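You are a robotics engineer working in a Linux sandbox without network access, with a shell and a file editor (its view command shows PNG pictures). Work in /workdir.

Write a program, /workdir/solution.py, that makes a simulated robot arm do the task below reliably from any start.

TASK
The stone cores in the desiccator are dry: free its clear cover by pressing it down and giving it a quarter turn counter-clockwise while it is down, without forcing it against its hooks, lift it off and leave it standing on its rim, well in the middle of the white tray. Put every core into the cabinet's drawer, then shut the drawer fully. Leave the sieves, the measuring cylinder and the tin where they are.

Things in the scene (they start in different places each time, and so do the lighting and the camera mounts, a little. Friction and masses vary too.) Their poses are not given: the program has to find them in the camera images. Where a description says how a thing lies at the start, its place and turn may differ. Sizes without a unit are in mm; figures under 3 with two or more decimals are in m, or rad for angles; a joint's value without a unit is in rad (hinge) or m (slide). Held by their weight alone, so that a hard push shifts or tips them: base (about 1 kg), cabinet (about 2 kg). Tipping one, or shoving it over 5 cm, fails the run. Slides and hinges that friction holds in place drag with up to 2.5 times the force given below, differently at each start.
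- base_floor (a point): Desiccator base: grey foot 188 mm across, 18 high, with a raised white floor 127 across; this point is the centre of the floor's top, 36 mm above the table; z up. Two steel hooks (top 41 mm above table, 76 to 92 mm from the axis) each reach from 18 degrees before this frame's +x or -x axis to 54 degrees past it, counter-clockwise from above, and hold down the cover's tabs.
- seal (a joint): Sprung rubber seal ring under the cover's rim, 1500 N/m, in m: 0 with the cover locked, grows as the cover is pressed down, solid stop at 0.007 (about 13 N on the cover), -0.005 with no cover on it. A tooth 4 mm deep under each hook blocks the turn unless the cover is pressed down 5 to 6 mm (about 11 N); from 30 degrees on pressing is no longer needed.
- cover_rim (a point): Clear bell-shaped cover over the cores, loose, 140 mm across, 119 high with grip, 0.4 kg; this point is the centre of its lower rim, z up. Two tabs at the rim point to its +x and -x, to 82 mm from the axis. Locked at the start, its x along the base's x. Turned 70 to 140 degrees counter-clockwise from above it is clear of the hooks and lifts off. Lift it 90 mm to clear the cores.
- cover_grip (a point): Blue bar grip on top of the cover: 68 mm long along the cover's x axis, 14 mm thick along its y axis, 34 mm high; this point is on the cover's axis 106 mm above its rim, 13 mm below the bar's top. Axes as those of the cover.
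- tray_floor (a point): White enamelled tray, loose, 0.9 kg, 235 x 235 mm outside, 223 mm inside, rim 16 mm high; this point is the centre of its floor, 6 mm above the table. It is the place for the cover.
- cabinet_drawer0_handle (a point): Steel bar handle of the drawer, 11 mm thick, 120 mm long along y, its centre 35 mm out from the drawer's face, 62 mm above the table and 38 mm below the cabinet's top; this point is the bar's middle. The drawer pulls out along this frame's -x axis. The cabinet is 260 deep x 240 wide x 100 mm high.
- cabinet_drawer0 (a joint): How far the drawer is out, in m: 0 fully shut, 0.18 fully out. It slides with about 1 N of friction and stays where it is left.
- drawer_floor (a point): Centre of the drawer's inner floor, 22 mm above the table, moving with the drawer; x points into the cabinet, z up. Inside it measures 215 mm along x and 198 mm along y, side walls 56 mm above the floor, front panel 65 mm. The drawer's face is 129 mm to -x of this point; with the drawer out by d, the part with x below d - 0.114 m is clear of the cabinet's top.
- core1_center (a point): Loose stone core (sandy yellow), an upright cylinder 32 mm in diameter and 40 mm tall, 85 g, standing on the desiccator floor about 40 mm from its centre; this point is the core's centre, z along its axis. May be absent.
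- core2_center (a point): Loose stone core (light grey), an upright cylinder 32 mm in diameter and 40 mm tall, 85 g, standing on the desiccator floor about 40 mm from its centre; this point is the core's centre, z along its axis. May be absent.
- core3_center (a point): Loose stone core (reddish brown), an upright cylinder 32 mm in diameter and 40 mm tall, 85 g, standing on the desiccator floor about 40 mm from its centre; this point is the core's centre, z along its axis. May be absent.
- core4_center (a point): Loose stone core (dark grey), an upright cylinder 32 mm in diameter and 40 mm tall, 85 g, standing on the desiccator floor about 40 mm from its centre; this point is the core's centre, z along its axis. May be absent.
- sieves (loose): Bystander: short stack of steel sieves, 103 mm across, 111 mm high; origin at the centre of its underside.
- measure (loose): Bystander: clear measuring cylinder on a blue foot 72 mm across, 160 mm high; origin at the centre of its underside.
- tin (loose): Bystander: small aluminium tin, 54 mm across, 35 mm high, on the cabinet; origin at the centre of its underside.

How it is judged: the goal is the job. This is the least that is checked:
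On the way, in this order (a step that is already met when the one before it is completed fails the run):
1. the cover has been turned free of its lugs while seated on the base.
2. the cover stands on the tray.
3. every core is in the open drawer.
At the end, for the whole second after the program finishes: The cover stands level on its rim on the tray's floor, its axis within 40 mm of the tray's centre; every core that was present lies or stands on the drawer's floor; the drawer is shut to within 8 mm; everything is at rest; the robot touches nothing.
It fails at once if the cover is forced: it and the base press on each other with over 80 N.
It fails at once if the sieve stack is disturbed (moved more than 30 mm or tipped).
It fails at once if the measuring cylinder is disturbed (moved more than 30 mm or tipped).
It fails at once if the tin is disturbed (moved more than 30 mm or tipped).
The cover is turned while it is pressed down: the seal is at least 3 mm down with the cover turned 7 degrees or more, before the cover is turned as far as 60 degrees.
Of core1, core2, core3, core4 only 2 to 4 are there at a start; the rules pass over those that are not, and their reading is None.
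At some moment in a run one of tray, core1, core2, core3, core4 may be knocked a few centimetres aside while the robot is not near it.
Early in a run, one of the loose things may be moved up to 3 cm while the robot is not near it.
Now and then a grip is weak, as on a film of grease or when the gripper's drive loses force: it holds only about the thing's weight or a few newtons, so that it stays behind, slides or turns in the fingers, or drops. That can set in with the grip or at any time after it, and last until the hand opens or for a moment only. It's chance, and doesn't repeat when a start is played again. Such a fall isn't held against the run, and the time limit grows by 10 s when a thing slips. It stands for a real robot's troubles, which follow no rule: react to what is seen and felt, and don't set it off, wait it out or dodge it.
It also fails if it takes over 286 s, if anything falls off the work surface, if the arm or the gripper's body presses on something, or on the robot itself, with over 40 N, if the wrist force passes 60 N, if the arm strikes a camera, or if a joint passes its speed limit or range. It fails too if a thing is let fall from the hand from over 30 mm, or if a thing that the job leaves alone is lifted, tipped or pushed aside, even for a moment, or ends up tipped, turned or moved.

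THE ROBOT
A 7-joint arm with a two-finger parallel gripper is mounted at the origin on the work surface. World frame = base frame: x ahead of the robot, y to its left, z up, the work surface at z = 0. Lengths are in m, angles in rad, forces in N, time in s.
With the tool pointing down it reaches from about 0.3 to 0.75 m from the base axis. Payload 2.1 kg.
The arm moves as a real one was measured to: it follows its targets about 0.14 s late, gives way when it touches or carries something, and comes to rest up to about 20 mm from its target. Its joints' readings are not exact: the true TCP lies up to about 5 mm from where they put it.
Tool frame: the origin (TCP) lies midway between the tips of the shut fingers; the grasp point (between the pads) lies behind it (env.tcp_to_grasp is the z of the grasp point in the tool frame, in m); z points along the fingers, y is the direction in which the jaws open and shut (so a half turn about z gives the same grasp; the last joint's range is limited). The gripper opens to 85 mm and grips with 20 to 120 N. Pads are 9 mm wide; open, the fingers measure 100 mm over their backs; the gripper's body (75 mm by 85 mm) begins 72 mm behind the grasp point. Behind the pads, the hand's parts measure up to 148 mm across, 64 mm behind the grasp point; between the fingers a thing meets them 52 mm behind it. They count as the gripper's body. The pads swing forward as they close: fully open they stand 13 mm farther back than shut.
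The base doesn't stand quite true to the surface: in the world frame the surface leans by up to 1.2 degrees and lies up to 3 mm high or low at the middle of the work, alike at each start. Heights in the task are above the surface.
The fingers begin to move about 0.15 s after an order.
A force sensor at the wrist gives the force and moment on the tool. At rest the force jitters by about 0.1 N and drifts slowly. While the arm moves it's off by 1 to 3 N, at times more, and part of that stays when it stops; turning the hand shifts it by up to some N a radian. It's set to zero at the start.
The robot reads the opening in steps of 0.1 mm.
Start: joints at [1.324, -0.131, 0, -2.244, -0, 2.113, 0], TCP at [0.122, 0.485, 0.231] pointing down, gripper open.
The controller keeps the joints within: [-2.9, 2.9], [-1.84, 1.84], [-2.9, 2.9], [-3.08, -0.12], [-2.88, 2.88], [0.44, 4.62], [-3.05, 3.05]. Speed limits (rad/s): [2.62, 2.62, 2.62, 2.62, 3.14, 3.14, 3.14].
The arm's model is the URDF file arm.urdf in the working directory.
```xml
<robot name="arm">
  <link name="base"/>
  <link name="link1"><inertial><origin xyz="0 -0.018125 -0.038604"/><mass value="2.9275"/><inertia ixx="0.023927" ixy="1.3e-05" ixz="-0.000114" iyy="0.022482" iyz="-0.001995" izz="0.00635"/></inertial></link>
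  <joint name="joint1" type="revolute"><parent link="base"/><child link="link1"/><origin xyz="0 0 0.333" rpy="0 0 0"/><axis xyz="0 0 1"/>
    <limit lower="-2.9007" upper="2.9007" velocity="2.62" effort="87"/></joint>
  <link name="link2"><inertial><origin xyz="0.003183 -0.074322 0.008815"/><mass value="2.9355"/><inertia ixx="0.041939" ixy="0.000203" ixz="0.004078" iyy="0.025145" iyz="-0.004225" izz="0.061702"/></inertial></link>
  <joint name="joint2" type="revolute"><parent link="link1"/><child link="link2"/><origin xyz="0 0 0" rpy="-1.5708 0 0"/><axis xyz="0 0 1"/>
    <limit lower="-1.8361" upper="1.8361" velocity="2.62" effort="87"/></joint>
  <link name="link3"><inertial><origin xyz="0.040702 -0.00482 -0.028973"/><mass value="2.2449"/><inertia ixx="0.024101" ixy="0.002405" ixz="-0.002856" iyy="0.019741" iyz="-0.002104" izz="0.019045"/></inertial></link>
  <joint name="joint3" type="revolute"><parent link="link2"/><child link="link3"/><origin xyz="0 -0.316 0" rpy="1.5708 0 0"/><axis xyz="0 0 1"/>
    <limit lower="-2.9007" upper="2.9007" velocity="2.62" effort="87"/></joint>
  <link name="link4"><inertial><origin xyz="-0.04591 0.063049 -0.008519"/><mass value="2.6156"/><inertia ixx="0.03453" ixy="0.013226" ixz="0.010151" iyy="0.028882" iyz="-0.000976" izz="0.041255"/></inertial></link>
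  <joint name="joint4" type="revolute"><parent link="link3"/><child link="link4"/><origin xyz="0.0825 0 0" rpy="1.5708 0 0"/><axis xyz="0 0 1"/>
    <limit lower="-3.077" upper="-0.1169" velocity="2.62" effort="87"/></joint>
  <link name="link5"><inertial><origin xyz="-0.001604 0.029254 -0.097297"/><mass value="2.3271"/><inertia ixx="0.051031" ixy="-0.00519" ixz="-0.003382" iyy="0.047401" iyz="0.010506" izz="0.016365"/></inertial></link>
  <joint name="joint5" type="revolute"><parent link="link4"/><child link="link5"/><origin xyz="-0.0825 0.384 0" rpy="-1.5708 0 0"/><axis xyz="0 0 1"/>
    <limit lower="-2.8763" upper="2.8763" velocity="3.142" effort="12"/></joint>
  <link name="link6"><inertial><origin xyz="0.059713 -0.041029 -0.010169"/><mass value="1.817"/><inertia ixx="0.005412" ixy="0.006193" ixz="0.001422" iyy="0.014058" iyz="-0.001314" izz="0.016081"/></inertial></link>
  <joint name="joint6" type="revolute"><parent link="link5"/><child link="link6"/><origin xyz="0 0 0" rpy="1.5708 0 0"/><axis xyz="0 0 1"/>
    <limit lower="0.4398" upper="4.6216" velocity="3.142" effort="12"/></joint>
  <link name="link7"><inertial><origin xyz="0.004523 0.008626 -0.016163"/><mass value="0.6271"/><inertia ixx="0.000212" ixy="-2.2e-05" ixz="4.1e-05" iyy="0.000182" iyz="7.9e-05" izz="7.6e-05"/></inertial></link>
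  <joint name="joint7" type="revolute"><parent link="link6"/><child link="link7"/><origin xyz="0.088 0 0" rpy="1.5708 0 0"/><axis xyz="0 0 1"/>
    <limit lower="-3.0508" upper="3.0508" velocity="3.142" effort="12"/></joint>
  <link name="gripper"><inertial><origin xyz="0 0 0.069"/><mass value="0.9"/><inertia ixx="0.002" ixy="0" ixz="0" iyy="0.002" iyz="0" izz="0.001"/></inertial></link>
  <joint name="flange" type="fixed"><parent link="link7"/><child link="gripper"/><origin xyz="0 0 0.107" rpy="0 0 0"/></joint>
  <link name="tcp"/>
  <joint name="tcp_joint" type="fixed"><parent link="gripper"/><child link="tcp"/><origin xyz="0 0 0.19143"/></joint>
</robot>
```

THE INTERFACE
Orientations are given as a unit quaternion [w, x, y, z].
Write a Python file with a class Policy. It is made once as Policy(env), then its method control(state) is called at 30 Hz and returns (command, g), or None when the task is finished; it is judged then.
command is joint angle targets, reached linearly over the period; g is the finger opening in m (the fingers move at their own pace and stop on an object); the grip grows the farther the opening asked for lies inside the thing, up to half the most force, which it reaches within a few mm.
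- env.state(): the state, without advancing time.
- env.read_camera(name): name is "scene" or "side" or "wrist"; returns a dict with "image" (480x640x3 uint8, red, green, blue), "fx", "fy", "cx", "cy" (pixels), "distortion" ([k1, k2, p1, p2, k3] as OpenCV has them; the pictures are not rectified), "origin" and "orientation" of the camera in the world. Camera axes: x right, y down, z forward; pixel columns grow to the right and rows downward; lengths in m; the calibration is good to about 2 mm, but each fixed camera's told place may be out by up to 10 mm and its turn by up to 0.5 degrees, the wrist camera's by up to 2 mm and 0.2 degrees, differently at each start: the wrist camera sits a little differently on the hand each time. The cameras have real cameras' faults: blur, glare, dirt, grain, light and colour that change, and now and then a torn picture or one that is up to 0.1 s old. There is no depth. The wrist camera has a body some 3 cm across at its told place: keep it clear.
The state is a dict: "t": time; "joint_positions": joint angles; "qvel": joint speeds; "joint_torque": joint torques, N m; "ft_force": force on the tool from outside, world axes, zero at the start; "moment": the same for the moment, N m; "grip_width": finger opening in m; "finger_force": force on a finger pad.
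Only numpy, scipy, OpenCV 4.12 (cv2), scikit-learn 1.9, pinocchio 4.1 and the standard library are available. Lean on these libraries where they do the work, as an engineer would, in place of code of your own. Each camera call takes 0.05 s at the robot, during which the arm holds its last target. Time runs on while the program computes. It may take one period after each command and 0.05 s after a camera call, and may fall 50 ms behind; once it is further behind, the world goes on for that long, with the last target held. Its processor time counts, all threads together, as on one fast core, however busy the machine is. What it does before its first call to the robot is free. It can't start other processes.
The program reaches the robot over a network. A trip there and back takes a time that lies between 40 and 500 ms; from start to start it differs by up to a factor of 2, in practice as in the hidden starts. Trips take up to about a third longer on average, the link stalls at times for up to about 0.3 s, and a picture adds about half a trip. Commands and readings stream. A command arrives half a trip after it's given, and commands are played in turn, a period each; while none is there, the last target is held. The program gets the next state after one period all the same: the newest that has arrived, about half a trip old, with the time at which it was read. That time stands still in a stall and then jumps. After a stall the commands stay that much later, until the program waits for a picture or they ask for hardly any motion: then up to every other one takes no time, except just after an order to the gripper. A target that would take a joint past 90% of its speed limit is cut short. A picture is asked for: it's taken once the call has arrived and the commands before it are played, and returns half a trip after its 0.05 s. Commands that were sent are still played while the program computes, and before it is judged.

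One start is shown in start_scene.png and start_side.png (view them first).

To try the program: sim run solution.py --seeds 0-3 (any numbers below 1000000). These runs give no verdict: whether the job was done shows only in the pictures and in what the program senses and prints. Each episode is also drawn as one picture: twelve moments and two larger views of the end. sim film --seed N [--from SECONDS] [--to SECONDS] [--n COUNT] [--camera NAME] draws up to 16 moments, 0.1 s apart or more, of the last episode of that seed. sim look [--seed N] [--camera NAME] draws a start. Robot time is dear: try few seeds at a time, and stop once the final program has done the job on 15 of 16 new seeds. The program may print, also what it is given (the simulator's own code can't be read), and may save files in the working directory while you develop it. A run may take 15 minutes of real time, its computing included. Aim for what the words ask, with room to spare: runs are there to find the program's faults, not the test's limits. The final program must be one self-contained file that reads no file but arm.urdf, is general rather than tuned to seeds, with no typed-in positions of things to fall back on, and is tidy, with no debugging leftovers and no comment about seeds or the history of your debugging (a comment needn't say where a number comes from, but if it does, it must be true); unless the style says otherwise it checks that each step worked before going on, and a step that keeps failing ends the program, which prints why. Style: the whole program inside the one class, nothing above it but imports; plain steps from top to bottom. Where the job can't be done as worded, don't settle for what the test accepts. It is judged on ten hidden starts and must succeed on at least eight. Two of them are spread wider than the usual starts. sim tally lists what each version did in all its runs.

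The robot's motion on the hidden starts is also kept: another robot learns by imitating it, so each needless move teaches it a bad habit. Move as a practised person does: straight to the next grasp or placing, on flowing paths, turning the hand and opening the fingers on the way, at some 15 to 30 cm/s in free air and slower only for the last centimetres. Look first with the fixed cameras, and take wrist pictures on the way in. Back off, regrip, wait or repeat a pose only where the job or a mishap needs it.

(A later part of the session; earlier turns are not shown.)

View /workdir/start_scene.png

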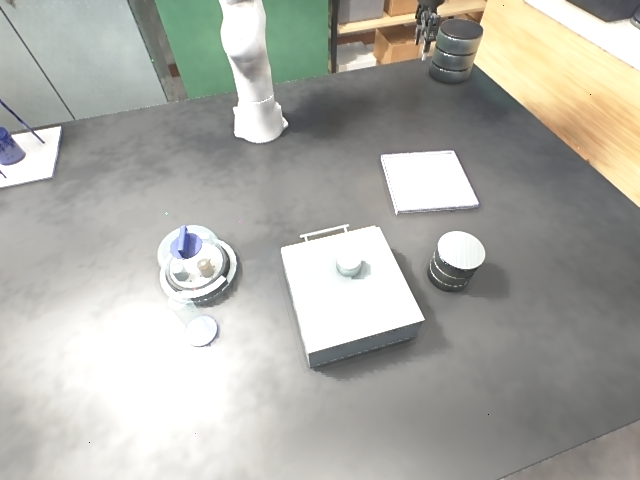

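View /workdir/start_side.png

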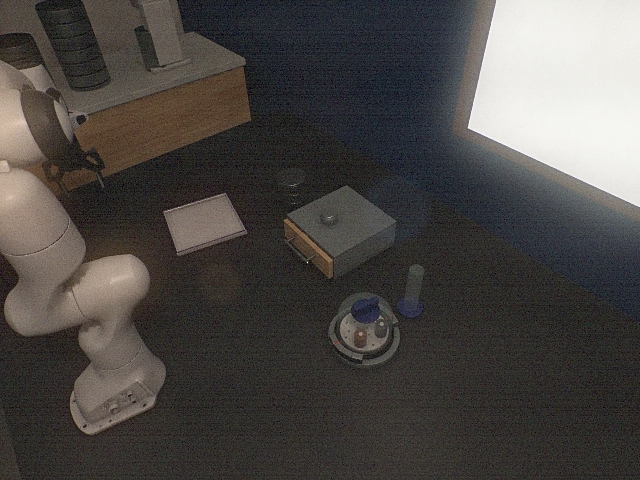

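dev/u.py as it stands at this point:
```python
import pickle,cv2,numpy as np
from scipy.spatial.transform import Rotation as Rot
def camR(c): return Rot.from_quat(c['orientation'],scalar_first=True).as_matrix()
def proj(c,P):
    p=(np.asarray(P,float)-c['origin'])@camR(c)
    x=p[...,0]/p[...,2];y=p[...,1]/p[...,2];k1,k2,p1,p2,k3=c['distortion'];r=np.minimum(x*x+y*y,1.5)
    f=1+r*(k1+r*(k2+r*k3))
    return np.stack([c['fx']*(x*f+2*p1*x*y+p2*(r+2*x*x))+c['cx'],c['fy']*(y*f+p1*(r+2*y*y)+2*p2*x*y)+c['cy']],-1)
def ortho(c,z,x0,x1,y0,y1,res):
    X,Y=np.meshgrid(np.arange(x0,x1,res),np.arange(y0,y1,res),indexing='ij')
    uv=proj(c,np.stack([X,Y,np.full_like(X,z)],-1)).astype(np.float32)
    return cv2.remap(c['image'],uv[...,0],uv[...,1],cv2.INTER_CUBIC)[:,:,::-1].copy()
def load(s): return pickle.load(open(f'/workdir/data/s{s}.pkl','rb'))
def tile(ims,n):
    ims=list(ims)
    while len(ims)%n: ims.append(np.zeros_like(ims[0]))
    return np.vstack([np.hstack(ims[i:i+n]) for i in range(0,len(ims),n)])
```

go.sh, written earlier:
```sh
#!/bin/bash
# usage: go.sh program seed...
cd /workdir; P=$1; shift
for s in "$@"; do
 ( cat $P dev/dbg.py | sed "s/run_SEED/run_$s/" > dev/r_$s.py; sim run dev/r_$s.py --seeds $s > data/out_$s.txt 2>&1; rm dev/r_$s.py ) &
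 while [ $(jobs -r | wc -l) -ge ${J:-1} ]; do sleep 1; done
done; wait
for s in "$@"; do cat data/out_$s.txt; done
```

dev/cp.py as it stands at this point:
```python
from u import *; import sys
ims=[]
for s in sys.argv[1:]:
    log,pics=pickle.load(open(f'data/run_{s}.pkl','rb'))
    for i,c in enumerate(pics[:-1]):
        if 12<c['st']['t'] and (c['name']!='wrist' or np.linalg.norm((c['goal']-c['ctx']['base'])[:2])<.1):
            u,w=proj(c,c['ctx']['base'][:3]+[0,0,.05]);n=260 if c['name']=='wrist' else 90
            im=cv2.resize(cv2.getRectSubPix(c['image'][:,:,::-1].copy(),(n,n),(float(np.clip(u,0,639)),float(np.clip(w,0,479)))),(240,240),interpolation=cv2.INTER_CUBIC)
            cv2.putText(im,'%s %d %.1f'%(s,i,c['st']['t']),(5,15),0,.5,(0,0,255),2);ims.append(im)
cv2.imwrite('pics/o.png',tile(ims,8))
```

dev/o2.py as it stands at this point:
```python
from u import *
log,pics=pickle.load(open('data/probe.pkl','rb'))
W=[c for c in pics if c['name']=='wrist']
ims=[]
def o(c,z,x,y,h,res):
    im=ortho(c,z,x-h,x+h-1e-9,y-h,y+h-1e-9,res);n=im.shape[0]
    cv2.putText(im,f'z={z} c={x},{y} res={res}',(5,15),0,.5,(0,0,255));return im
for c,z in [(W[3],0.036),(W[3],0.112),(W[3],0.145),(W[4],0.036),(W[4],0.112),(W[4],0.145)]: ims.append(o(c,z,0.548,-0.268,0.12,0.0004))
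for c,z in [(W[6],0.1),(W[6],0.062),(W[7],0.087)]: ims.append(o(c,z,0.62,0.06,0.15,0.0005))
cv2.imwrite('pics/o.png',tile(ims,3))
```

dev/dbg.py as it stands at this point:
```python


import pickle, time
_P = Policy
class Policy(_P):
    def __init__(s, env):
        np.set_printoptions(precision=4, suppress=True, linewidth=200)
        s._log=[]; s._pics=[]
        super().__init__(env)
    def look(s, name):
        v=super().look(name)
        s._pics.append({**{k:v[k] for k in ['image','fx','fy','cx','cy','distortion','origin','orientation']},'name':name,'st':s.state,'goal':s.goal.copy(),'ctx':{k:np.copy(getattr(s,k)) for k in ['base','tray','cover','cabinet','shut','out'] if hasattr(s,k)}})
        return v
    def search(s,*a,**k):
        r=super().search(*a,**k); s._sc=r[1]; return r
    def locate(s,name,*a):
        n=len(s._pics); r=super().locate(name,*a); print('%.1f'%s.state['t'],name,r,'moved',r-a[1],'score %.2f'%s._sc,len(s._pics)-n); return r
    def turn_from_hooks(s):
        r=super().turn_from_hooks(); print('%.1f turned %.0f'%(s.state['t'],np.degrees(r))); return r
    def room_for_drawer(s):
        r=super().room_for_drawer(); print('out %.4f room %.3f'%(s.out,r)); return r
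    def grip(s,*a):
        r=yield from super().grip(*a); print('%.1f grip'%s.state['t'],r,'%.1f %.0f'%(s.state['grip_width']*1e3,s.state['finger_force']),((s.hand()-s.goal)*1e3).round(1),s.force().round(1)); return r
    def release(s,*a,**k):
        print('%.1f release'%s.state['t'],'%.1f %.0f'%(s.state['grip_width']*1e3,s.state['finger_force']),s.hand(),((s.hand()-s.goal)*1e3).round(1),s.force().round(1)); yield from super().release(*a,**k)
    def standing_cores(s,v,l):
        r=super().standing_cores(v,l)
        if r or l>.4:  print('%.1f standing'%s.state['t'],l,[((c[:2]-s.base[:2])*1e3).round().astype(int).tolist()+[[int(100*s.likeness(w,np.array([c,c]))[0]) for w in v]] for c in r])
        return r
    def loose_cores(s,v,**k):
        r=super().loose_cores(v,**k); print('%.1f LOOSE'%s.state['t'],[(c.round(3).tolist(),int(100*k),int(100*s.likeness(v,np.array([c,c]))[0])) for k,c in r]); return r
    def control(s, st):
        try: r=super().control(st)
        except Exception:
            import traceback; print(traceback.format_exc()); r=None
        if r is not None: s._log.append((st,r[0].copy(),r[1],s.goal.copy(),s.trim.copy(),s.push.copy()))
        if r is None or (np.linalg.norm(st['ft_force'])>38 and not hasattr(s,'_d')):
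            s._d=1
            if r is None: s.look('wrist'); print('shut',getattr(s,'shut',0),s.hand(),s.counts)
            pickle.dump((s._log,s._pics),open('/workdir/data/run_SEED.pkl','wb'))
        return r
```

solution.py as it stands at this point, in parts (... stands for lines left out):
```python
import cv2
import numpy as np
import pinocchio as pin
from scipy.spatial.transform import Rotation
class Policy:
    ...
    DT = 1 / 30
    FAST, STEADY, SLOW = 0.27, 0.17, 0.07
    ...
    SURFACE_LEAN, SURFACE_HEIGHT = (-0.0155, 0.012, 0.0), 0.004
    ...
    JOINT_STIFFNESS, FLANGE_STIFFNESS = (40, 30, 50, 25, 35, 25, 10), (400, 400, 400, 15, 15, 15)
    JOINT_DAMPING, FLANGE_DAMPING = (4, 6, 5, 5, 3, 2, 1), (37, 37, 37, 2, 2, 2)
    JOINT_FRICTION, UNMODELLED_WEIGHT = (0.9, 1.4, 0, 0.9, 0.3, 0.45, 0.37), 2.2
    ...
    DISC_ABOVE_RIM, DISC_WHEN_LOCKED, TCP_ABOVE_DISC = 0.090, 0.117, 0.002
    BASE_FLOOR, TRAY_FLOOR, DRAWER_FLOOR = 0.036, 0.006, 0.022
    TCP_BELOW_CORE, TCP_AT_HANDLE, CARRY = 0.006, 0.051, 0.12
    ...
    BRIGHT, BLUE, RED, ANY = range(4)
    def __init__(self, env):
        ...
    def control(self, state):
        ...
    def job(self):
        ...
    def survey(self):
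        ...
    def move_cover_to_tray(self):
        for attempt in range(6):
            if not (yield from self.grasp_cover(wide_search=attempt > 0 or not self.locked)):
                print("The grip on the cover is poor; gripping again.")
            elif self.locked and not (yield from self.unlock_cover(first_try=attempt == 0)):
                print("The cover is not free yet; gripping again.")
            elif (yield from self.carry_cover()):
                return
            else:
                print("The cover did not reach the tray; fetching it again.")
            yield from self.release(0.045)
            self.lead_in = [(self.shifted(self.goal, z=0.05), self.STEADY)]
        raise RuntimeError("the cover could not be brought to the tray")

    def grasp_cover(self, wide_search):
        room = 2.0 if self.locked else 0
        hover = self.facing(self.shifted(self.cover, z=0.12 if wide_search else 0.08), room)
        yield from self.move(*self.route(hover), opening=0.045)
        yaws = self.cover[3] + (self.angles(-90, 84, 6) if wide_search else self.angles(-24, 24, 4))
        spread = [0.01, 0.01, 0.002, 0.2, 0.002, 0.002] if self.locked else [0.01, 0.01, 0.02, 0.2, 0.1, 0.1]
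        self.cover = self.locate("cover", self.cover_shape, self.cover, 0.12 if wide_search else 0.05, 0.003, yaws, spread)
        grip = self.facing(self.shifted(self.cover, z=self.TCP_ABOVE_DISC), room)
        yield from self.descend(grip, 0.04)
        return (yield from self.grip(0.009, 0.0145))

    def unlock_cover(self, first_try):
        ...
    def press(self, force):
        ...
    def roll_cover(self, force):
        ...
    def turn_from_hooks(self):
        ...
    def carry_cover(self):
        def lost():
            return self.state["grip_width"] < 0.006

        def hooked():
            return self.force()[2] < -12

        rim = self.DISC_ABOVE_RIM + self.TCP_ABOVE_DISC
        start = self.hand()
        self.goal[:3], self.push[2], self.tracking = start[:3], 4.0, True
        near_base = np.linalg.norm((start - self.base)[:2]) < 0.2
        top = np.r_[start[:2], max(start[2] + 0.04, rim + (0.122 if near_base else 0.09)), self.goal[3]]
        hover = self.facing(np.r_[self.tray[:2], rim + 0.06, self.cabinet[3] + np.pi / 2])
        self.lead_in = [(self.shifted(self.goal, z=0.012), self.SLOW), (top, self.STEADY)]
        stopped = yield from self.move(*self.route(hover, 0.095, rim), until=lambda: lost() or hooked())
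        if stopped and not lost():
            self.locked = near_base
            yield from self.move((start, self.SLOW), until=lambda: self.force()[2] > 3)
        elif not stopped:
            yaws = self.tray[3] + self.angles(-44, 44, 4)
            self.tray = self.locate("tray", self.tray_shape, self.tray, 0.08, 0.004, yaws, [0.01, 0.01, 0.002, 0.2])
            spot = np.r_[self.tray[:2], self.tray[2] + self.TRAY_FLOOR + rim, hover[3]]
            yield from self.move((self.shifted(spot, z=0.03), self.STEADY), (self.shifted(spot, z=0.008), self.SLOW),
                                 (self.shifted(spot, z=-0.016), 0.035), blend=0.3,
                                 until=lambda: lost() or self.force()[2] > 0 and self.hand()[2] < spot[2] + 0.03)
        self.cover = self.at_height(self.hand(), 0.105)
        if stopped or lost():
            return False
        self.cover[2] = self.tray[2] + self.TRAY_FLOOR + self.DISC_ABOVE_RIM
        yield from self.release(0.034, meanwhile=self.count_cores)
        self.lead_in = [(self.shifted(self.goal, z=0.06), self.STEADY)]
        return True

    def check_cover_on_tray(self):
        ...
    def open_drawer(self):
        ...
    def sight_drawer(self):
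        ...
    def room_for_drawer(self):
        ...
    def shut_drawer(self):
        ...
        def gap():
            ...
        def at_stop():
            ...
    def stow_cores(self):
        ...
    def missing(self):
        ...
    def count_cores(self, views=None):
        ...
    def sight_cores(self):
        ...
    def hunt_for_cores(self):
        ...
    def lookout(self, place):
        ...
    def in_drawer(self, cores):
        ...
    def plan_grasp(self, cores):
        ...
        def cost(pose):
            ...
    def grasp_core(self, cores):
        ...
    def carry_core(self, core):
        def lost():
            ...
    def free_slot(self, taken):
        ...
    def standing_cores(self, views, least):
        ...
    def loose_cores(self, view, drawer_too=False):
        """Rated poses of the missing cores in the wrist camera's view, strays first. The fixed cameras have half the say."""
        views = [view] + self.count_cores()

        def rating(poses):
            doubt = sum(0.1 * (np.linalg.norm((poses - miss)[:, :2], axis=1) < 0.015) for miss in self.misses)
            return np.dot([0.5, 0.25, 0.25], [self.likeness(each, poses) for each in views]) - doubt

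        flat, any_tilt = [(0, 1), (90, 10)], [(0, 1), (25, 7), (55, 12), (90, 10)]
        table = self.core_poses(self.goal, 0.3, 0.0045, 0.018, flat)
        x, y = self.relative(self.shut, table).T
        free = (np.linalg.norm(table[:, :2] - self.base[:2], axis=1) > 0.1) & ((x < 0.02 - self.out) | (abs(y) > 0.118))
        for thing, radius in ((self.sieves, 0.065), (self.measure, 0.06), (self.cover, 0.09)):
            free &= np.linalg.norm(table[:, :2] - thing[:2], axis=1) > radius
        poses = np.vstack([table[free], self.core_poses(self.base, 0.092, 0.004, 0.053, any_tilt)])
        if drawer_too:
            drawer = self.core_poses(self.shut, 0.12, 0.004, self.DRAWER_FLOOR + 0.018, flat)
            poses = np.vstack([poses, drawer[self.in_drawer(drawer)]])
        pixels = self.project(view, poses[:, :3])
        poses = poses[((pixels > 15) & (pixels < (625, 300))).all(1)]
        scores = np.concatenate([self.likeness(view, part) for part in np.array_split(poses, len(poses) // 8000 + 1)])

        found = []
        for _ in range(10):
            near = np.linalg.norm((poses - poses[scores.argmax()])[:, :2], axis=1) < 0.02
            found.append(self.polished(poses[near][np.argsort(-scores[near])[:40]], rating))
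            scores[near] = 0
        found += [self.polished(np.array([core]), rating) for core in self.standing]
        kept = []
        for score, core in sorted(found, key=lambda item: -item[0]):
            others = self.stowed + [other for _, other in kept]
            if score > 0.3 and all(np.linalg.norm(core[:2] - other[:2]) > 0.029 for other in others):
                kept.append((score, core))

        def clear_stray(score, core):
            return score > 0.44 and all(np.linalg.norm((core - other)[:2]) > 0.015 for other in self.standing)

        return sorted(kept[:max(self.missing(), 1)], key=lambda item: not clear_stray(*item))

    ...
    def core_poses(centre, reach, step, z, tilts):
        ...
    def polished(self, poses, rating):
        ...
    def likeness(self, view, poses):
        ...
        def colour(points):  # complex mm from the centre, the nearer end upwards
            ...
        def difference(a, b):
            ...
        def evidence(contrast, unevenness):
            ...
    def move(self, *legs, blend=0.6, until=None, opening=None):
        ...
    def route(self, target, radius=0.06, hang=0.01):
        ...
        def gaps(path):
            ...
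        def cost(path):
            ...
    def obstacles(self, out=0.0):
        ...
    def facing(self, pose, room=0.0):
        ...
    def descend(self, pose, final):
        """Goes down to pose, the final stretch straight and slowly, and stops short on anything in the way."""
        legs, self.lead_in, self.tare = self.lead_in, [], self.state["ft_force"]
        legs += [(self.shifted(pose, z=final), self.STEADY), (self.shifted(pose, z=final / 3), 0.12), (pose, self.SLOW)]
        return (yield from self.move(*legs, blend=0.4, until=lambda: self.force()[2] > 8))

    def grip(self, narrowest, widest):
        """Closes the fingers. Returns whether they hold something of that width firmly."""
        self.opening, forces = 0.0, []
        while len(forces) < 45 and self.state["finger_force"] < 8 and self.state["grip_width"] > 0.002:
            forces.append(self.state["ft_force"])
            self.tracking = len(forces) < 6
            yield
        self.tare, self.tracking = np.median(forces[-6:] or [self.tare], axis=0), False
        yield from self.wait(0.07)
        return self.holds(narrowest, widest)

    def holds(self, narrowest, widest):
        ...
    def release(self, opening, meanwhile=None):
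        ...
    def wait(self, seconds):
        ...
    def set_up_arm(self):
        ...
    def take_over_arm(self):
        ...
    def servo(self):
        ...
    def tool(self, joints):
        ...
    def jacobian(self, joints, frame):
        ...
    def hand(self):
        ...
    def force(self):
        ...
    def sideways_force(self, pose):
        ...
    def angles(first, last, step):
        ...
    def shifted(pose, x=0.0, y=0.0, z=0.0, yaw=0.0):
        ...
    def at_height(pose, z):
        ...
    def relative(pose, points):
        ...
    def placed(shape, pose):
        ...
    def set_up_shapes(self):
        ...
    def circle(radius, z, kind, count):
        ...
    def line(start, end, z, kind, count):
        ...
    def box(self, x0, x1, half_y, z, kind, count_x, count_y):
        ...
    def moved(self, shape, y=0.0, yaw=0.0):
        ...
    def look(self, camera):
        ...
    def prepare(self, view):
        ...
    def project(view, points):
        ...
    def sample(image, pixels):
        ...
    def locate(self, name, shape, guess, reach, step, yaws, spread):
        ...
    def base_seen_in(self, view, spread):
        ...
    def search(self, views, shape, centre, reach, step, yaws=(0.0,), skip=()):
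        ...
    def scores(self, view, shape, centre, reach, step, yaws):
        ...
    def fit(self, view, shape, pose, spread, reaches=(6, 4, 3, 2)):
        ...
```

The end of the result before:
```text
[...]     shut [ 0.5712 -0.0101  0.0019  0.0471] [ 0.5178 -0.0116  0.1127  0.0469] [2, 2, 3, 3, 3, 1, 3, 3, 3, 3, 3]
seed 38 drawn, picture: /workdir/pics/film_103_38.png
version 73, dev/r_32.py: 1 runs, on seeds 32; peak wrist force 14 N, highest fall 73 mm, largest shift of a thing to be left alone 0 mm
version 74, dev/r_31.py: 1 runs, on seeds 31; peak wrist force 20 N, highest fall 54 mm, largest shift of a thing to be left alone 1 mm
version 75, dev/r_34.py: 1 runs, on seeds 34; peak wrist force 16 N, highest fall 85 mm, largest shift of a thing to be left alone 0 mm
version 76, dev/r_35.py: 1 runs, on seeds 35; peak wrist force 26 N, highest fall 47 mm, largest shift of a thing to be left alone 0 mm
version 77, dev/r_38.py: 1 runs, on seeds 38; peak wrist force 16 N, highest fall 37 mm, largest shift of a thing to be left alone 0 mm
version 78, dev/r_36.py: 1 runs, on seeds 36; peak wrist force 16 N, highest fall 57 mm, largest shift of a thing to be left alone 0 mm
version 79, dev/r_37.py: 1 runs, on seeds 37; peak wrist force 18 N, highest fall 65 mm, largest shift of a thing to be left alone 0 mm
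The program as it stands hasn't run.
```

```bash
cd /workdir && cat data/out_31.txt | tail -8; cat data/out_32.txt | tail -22;  cat > dev/cq.py <<'E'
from u import *; import sys
ims=[]
for a in sys.argv[1:]:
    s,t0,t1=a.split(':')
    log,pics=pickle.load(open(f'data/run_{s}.pkl','rb'))
    for i,c in enumerate(pics):
        if c['name']=='wrist' and float(t0)<c['st']['t']<float(t1):
            im=cv2.resize(c['image'][:,:,::-1],(480,360));cv2.putText(im,'%s %d %.1f'%(s,i,c['st']['t']),(5,25),0,.8,(0,0,255),2);ims.append(im)
cv2.imwrite('pics/o.png',tile(ims,4))
E
python dev/cq.py 35:15:16 35:20.2:32 37:15:24 32:28:45 31:30:48 34:40:60
```

View /workdir/pics/o.png

```text
    The core slipped out of the fingers.
    47.7 standing 0.45 []
    47.7 LOOSE [([0.491, -0.011, 0.04, 0.0, 0.0, 1.0], 50, 76)]
    The core has fallen into the drawer.
    Done: the cover is on the tray and 3 cores are in the shut drawer.
    shut [ 0.5283 -0.0211 -0.      0.0446] [ 0.4801 -0.0227  0.1108  0.0448] [2, 2, 2, 3, 3, 3, 2, 3, 3, 3, 2]
seed 31 drawn, picture: /workdir/pics/film_97_31.png
1 run
    23.8 standing 0.55 [[29, 21, [94]]]
    25.3 grip True 29.1 59 [ 1.2  0.5 -1.  -3.7] [ 0.7  0.1 -0.6]
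    FORCED DROP [ 0.4561 -0.1835  0.1229  0.0227]
    The core slipped out of the fingers.
    28.7 standing 0.45 []
    28.7 LOOSE [([0.422, -0.116, 0.018, 0.552, 0.834, 0.0], 61, 69), ([0.386, 0.106, 0.018, 0.1, 0.995, 0.0], 36, 66)]
    31.6 grip True 37.1 60 [ 1.5 -0.2 -1.7 -3.8] [ 0.1 -0.1 -0.9]
    34.5 release 37.1 60 [0.516  0.1145 0.0318 0.0252] [ 0.8 -0.6  0.8  4.3] [-0.7 -0.8  1.6]
    34.9 standing 0.45 []
    37.5 standing 0.55 []
    37.8 standing 0.45 []
    37.8 LOOSE [([0.366, -0.254, 0.058, -0.436, 0.022, 0.899], 84, 89)]
    40.3 grip True 28.8 58 [ 0.5  0.1 -2.3  0. ] [-1.3  0.9  4.6]
    FORCED DROP [ 0.4001 -0.1335  0.118  -0.0209]
    The core slipped out of the fingers.
    44.6 standing 0.45 []
    44.6 LOOSE [([0.484, 0.032, 0.04, 0.954, 0.298, 0.0], 57, 68)]
    The core has fallen into the drawer.
    Done: the cover is on the tray and 2 cores are in the shut drawer.
    shut [ 0.5122  0.07   -0.      0.0209] [0.4557 0.068  0.1107 0.0269] [2, 2, 2, 2, 2, 1, 0, 1, 1, 1, 1]
seed 32 drawn, picture: /workdir/pics/film_98_32.png
1 run
```

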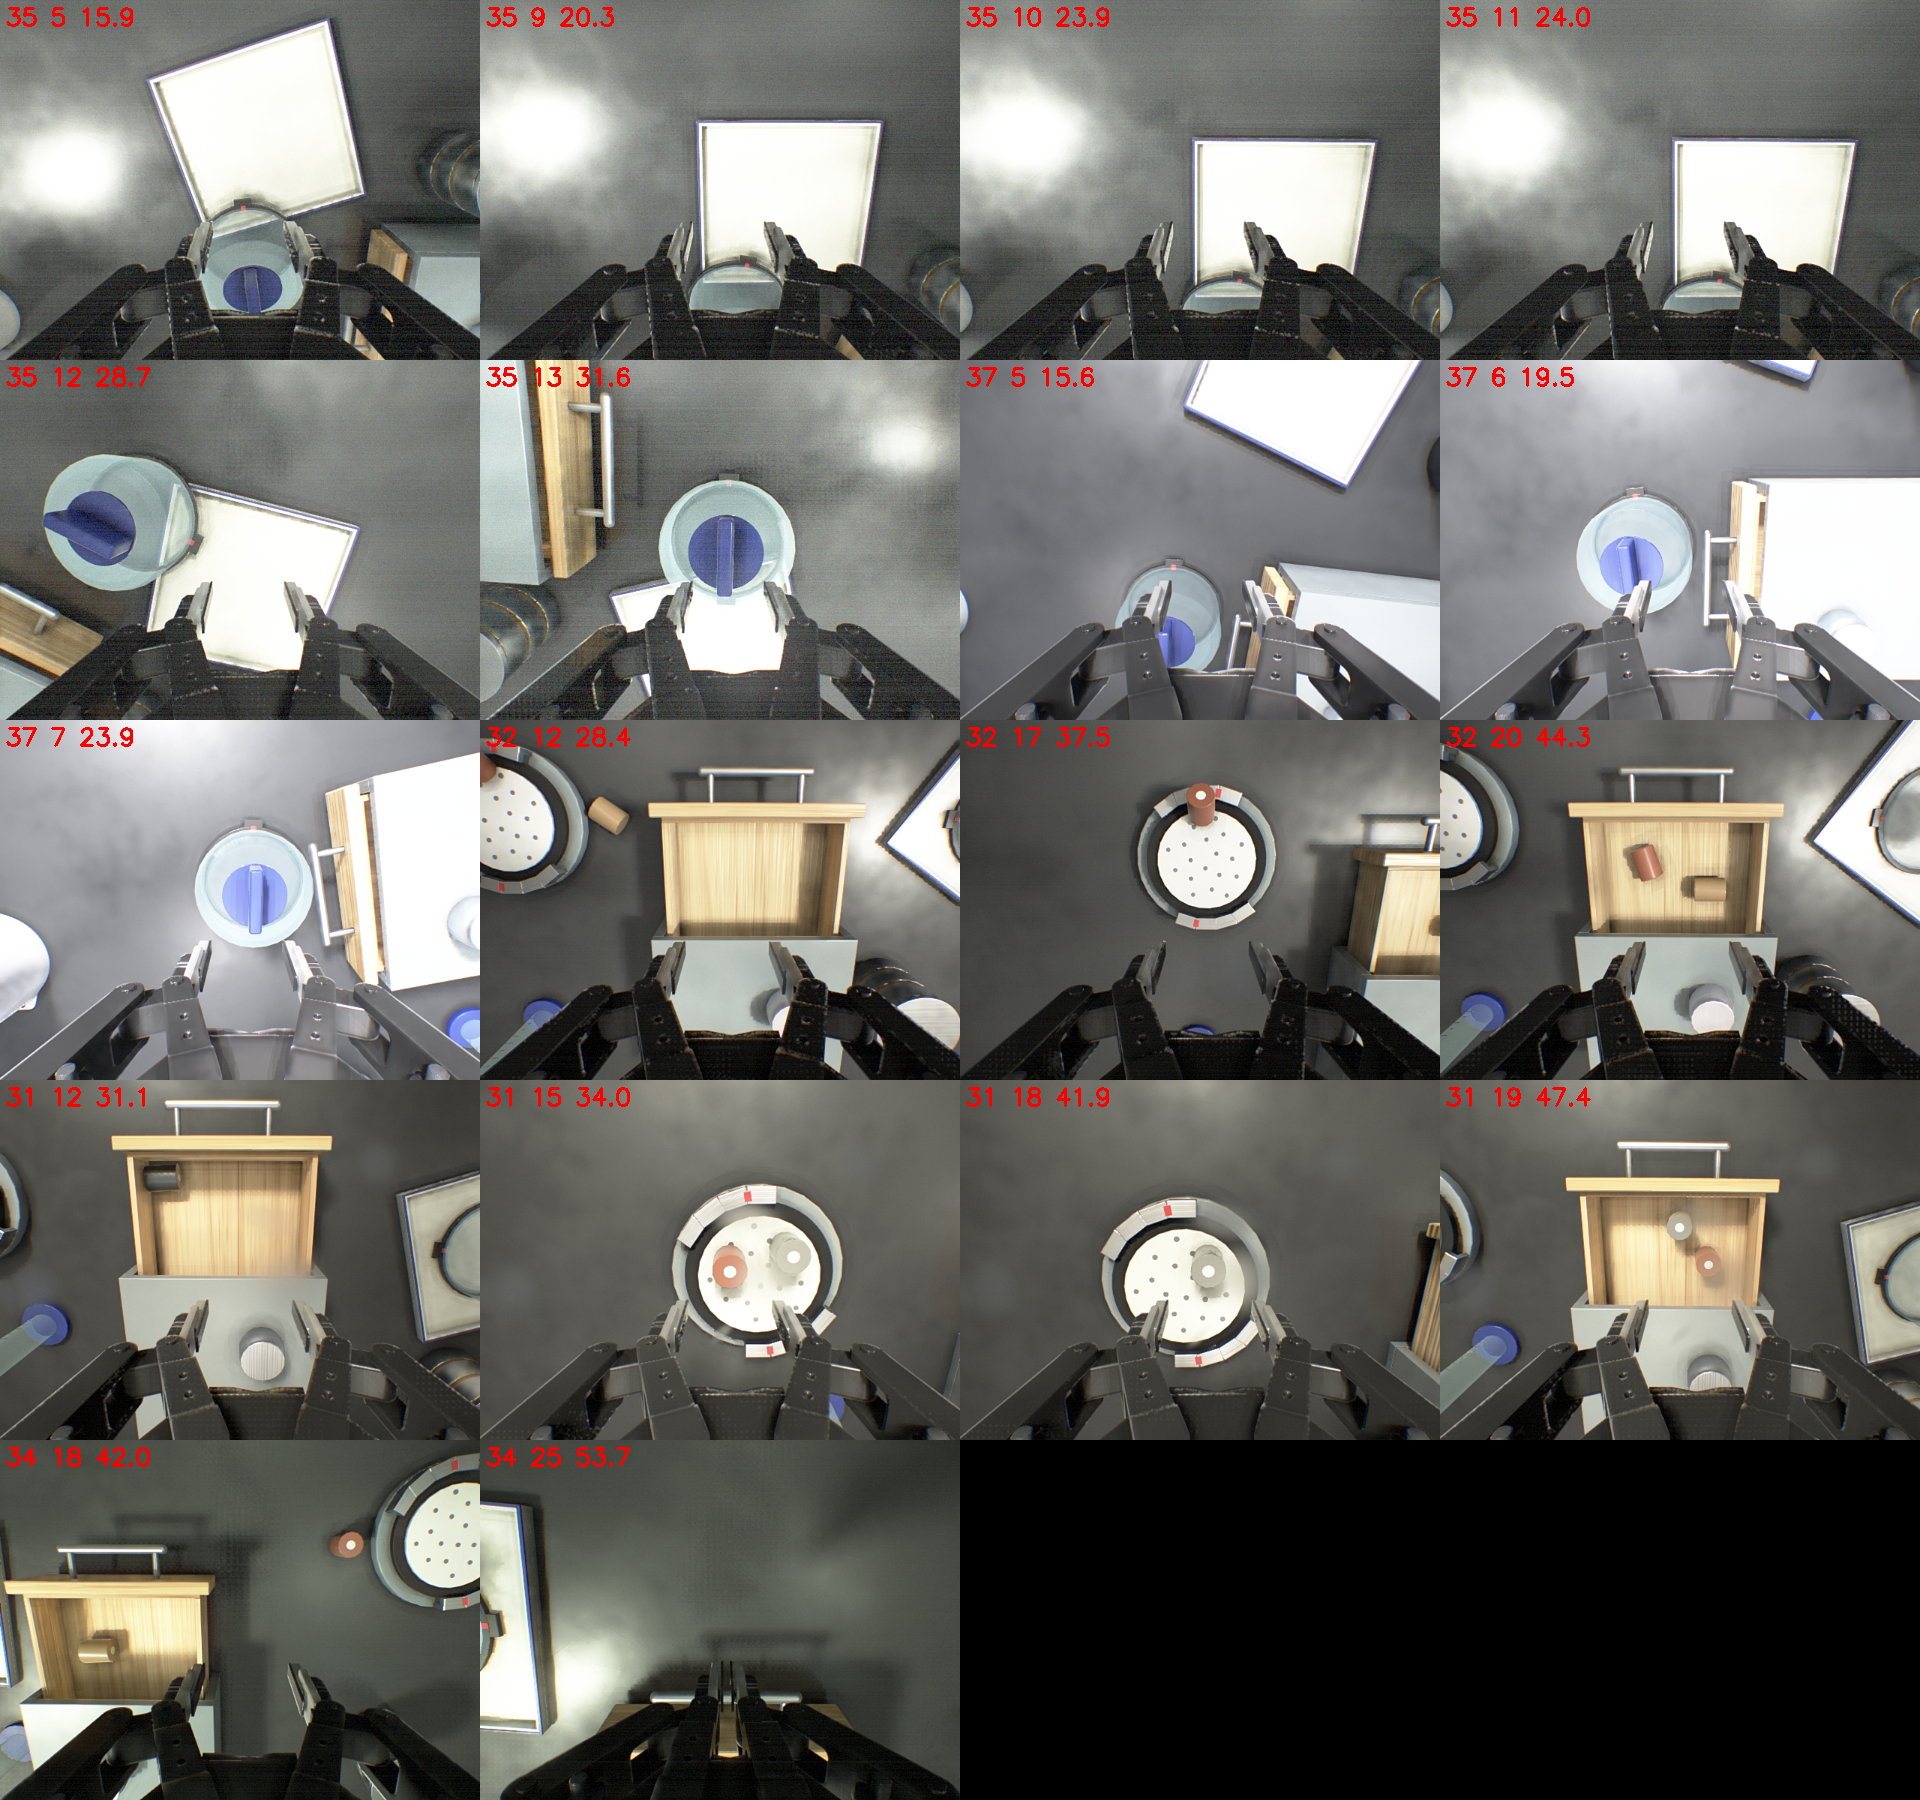

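```bash
cd /workdir && python - <<'E'
s=open('solution.py').read()
def rep(a,b):
    global s
    assert s.count(a)==1,(a,s.count(a)); s=s.replace(a,b)
rep('''            yield from self.release(0.045)
            self.lead_in = [(self.shifted(self.goal, z=0.05), self.STEADY)]
        raise RuntimeError("the cover could not be brought to the tray")
''','''            yield from self.release(0.045)
            yield from self.move((self.at_height(self.goal, max(self.goal[2], 0.2)), self.STEADY))
            if not self.locked:
                self.find_loose_cover()
        raise RuntimeError("the cover could not be brought to the tray")

    def find_loose_cover(self):
        """Finds the cover's blue disc near the hand with all cameras, at any height at which it may have come to rest."""
        views = [self.look(camera) for camera in ("scene", "side", "wrist")]
        found = [self.search(views, self.disc_shape, self.at_height(self.goal, z), 0.27, 0.006, [self.goal[3]])
                 for z in (0.092, 0.105, 0.122, 0.145, 0.166)]
        self.cover, score = max(found, key=lambda item: item[1])
        if score < 0.2:
            raise RuntimeError("the cover is not standing upright anywhere near")
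''')
rep('''        hover = self.facing(self.shifted(self.cover, z=0.12 if wide_search else 0.08), room)
''','''        hover = self.facing(self.shifted(self.cover, z=0.09 if any_turn else 0.08), room)
''')
rep("self.shifted(self.cover, z=0.09 if any_turn else 0.08)","self.shifted(self.cover, z=0.08)")
s=s.replace("wide_search","any_turn")
rep("[0.01, 0.01, 0.02, 0.2, 0.1, 0.1]","[0.01, 0.01, 0.01, 0.2, 0.1, 0.1]")
rep("0.12 if any_turn else 0.05, 0.003","0.05, 0.003")
rep('''        self.cover = self.at_height(self.hand(), 0.105)
        if stopped or lost():
            return False
        self.cover[2] = self.tray[2] + self.TRAY_FLOOR + self.DISC_ABOVE_RIM
''','''        if stopped or lost():
            return False
        self.cover = self.at_height(self.hand(), self.tray[2] + self.TRAY_FLOOR + self.DISC_ABOVE_RIM)
''')
rep('''        return (yield from self.move(*legs, blend=0.4, until=lambda: self.force()[2] > 8))''','''        blocked = yield from self.move(*legs, blend=0.4, until=lambda: self.force()[2] > 8)
        if blocked:
            yield from self.move((self.at_height(self.goal, self.hand()[2] + 0.002), self.SLOW), blend=0.2)
        return blocked''')
rep('''        while len(forces) < 45 and self.state["finger_force"] < 8 and self.state["grip_width"] > 0.002:
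''','''        while len(forces) < 45 and self.state["grip_width"] > 0.002:
            if self.state["finger_force"] > 8 and self.state["grip_width"] < widest + 0.004:
                break
''')
rep("((x < 0.02 - self.out) | (abs(y) > 0.118))","((x < 0.02 - self.out) | (abs(y) > 0.118))\n        free &= (x < -0.015 - self.out) | (abs(y) > 0.07)")
open('solution.py','w').write(s)
d=open('dev/dbg.py').read()
d=d.replace("    def control(s, st):","""    def find_loose_cover(s):
        super().find_loose_cover(); print('LOOSE COVER',s.cover,[round(float(s.search([P],s.disc_shape,s.cover,.012,.003)[1]),2) for P in map(s.prepare,map(dict,s._pics[-3:]))])
    def control(s, st):""")
open('dev/dbg.py','w').write(d)
E
cat > dev/stop.py <<'E'
_R=Policy
class Policy(_R):
    def open_drawer(self):
        yield from self.move(*self.route(self.shifted(self.cabinet,x=-.1,z=.16)))
        raise RuntimeError('test over')
E
(cat solution.py; echo "CORE=0;COVER=(.04,.55)"; cat dev/drop.py dev/stop.py) > dev/t.py; J=2 dev/go.sh dev/t.py 35 37 | grep -v -E "peaks|printed|1 run|standing"; (cat solution.py; echo "CORE=0;COVER=(.015,.12)"; cat dev/drop.py dev/stop.py) > dev/t.py; J=3 dev/go.sh dev/t.py 39 40 41 | grep -v -E "peaks|printed|1 run"
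```

```text
seed 35: ran (25.72 s, 0.48 s of it while the program computed)
    4.7 cover [ 0.5233 -0.3811  0.1155  0.5401] moved [ 0.0053  0.0089 -0.0015  0.0165] score 0.67 1
    6.3 grip True 11.5 61 [ 0.1 -1.  -0.3 -3.8] [-1.6  2.8  3.7]
    9.5 turned 41
    10.8 turned 91
    FORCED DROP [ 0.4407  0.1109  0.1724 -1.2665]
    The cover did not reach the tray; fetching it again.
    14.6 release 0.0 0 [ 0.4061  0.3277  0.1554 -1.4825] [-0.1 -0.5  2.2  4.7] [-1.6  2.2 -0.1]
    LOOSE COVER [ 0.4541  0.1897  0.092  -1.4872] [0.53, 0.56, 0.27]
    17.7 cover [ 0.4567  0.1939  0.0997 -1.5752] moved [ 0.0026  0.0042  0.0077 -0.0881] score 0.56 1
    19.1 grip True 12.5 58 [ 0.2  1.8 -0.2  0.4] [-2.3 -0.9  8.6]
    21.0 tray [0.4285 0.3365 0.0012 0.4183] moved [ 0.0245 -0.0055  0.0012 -0.018 ] score 0.53 1
    21.8 release 11.9 58 [ 0.43    0.3346  0.1047 -1.4932] [ 1.5 -1.9  3.4  7.8] [-1.1  0.1  0.7]
    Stopped: test over
    shut 0 [0.5321 0.1023 0.1593 0.0872] [2, 2, 4, 4]
seed 35 drawn, picture: /workdir/pics/film_104_35.png
seed 37: ran (26.74 s, 0.19 s of it while the program computed)
    4.7 cover [ 0.4299 -0.4207  0.1155  0.253 ] moved [-0.0041 -0.0007 -0.0015 -0.0088] score 0.72 1
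    6.2 grip True 11.7 61 [ 0.8 -0.5 -0.7 -3.5] [-1.1  1.7  3.2]
    9.4 turned 49
    10.7 turned 91
    FORCED DROP [ 0.3864 -0.2794  0.2015 -1.2604]
    The cover did not reach the tray; fetching it again.
    13.1 release 0.0 0 [ 0.3684 -0.0587  0.1914 -1.3805] [-1.  -2.4  3.7  2.6] [ 1.   4.1 -1.4]
    LOOSE COVER [ 0.3624 -0.2147  0.092  -1.3831] [0.43, 0.8, 0.33]
    16.0 cover [ 0.3584 -0.215   0.09   -1.601 ] moved [-0.004  -0.0002 -0.002  -0.2178] score 0.65 1
    17.5 grip True 11.7 60 [  1.2  -0.8  -1.  -10.9] [ 0.6 -0.1  1.9]
    21.4 tray [0.5376 0.3729 0.0016 1.211 ] moved [-0.0284 -0.0171  0.0016 -0.0107] score 0.59 1
    22.5 release 11.7 60 [ 0.5388  0.3743  0.0967 -1.634 ] [1.2 1.3 5.4 6.6] [ 1.1 -0.6  2.4]
    Stopped: test over
    shut 0 [ 0.4356 -0.0006  0.1596 -0.0601] [2, 2, 2, 2]
seed 37 drawn, picture: /workdir/pics/film_105_37.png
seed 39: ran (24.85 s, 0.18 s of it while the program computed)
    0.2 standing 0.45 [[37, 21, [62, 2]], [19, -35, [55, 56]]]
    4.6 cover [ 0.4714 -0.3732  0.1168 -0.2273] moved [-0.0106  0.0048 -0.0002  0.0345] score 0.63 1
    6.1 grip True 11.5 61 [ 0.9 -1.2  0.  -3. ] [-0.5  0.7  3.3]
    9.3 turned 38
    10.6 turned 79
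    FORCED DROP [ 0.4647 -0.3417  0.2129  1.6468]
    The cover did not reach the tray; fetching it again.
    12.7 release 0.0 0 [ 0.4071 -0.1217  0.1916  1.592 ] [-1.  -0.7  2.5  1. ] [-1.2  3.   0.4]
    LOOSE COVER [ 0.4191 -0.2057  0.092   1.591 ] [0.49, 0.73, 0.89]
    15.3 cover [ 0.4169 -0.2075  0.0975  1.4866] moved [-0.0022 -0.0019  0.0055 -0.1044] score 0.69 1
    16.8 grip True 11.7 62 [ 1.8 -1.1 -1.3 -7.5] [0.8 0.3 0.3]
    20.1 tray [0.3709 0.247  0.0027 0.3077] moved [-0.0151 -0.023   0.0027  0.0459] score 0.63 1
    21.0 release 11.7 62 [0.3734 0.2454 0.1037 1.5052] [ 2.5 -1.6  5.3  4.2] [-1.4 -1.2  2.9]
    21.4 standing 0.45 [[33, -20, [86, 87]], [24, 37, [88, 88]], [-18, -31, [67, 86]], [-35, 19, [60, 81]]]
    Stopped: test over
    shut 0 [ 0.4557 -0.015   0.1577 -0.0736] [2, 2, 2, 4]
seed 39 drawn, picture: /workdir/pics/film_106_39.png
seed 40: ran (24.35 s, 0.23 s of it while the program computed)
    0.2 standing 0.45 [[40, 10, [68, 15]], [9, -38, [19, 76]], [-13, 39, [51, 3]], [-39, -10, [5, 68]]]
    4.5 cover [ 0.5126 -0.3414  0.1148 -0.5252] moved [-0.0114 -0.0054 -0.0022 -0.0016] score 0.69 1
    6.0 grip True 11.7 62 [ 1.7  0.  -0.4 -0.8] [0.3 1.8 3.8]
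    9.2 turned 44
    10.4 turned 92
    FORCED DROP [ 0.5147 -0.342   0.1763  1.2607]
    The cover did not reach the tray; fetching it again.
    12.1 release 0.0 0 [ 0.4824 -0.1867  0.2014  1.3253] [-2.4  1.3  2.   0.8] [-0.5  2.  -0.1]
    LOOSE COVER [ 0.4944 -0.2347  0.122   1.3244] [0.35, 0.27, 0.51]
    14.4 cover [ 0.4834 -0.2291  0.1133  0.7051] moved [-0.0111  0.0057 -0.0087 -0.6194] score 0.41 1
    16.2 grip True 13.5 56 [ 7.9 -1.6  3.7 -9.7] [1.6 1.1 3.9]
    19.7 tray [0.3773 0.2955 0.0013 1.2215] moved [-0.0087 -0.0165  0.0013 -0.0002] score 0.71 1
    20.2 release 11.3 58 [0.3775 0.2918 0.1208 1.5747] [ 0.1 -3.7  9.3  3.9] [-1.5 -0.8  0.2]
    20.6 standing 0.45 [[-11, 49, [83, 17]]]
    Stopped: test over
    shut 0 [ 0.5194 -0.0277  0.1582 -0.0031] [2, 2, 4, 1]
seed 40 drawn, picture: /workdir/pics/film_108_40.png
seed 41: ran (22.87 s, 0.32 s of it while the program computed)
    0.2 standing 0.45 [[34, -11, [34, 65]], [-17, -32, [32, 63]]]
    2.2 cover [0.4079 0.418  0.1179 0.3953] moved [-0.0021 -0.002   0.0009 -0.041 ] score 0.64 1
    3.8 grip True 11.5 61 [ 0.8  0.6 -0.5  0.6] [-1.2 -1.1  3.8]
    7.0 turned 49
    8.2 turned 92
    FORCED DROP [0.4097 0.4189 0.1298 2.1065]
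    The cover did not reach the tray; fetching it again.
    9.4 release 0.0 0 [0.4083 0.3628 0.2166 2.0532] [-0.8  0.4  6.2  3.6] [-0.3 -3.1 -0. ]
    LOOSE COVER [0.4083 0.4168 0.122  2.0496] [0.52, 0.52, 0.55]
    11.9 cover [0.4099 0.4169 0.1214 2.0693] moved [ 0.0016  0.0001 -0.0006  0.0197] score 0.70 1
    13.5 grip True 11.4 61 [ 1.2 -0.1 -1.2 -0.1] [-0.5 -0.   0.6]
    17.4 tray [ 0.4853 -0.283   0.0027  0.4926] moved [ 0.0153 -0.001   0.0027 -0.031 ] score 0.58 1
    18.5 release 11.4 64 [ 0.4861 -0.2818  0.0986  1.5695] [ 0.8  1.2  7.8 -1.3] [-3.6  5.7 19.9]
    19.0 standing 0.45 [[30, -8, [76, 6]], [4, 43, [75, 5]], [-15, -34, [26, 82]], [-38, 17, [24, 73]]]
    Stopped: test over
    shut 0 [ 0.4547  0.1086  0.1594 -0.0067] [2, 2, 2, 4]
seed 41 drawn, picture: /workdir/pics/film_107_41.png
```

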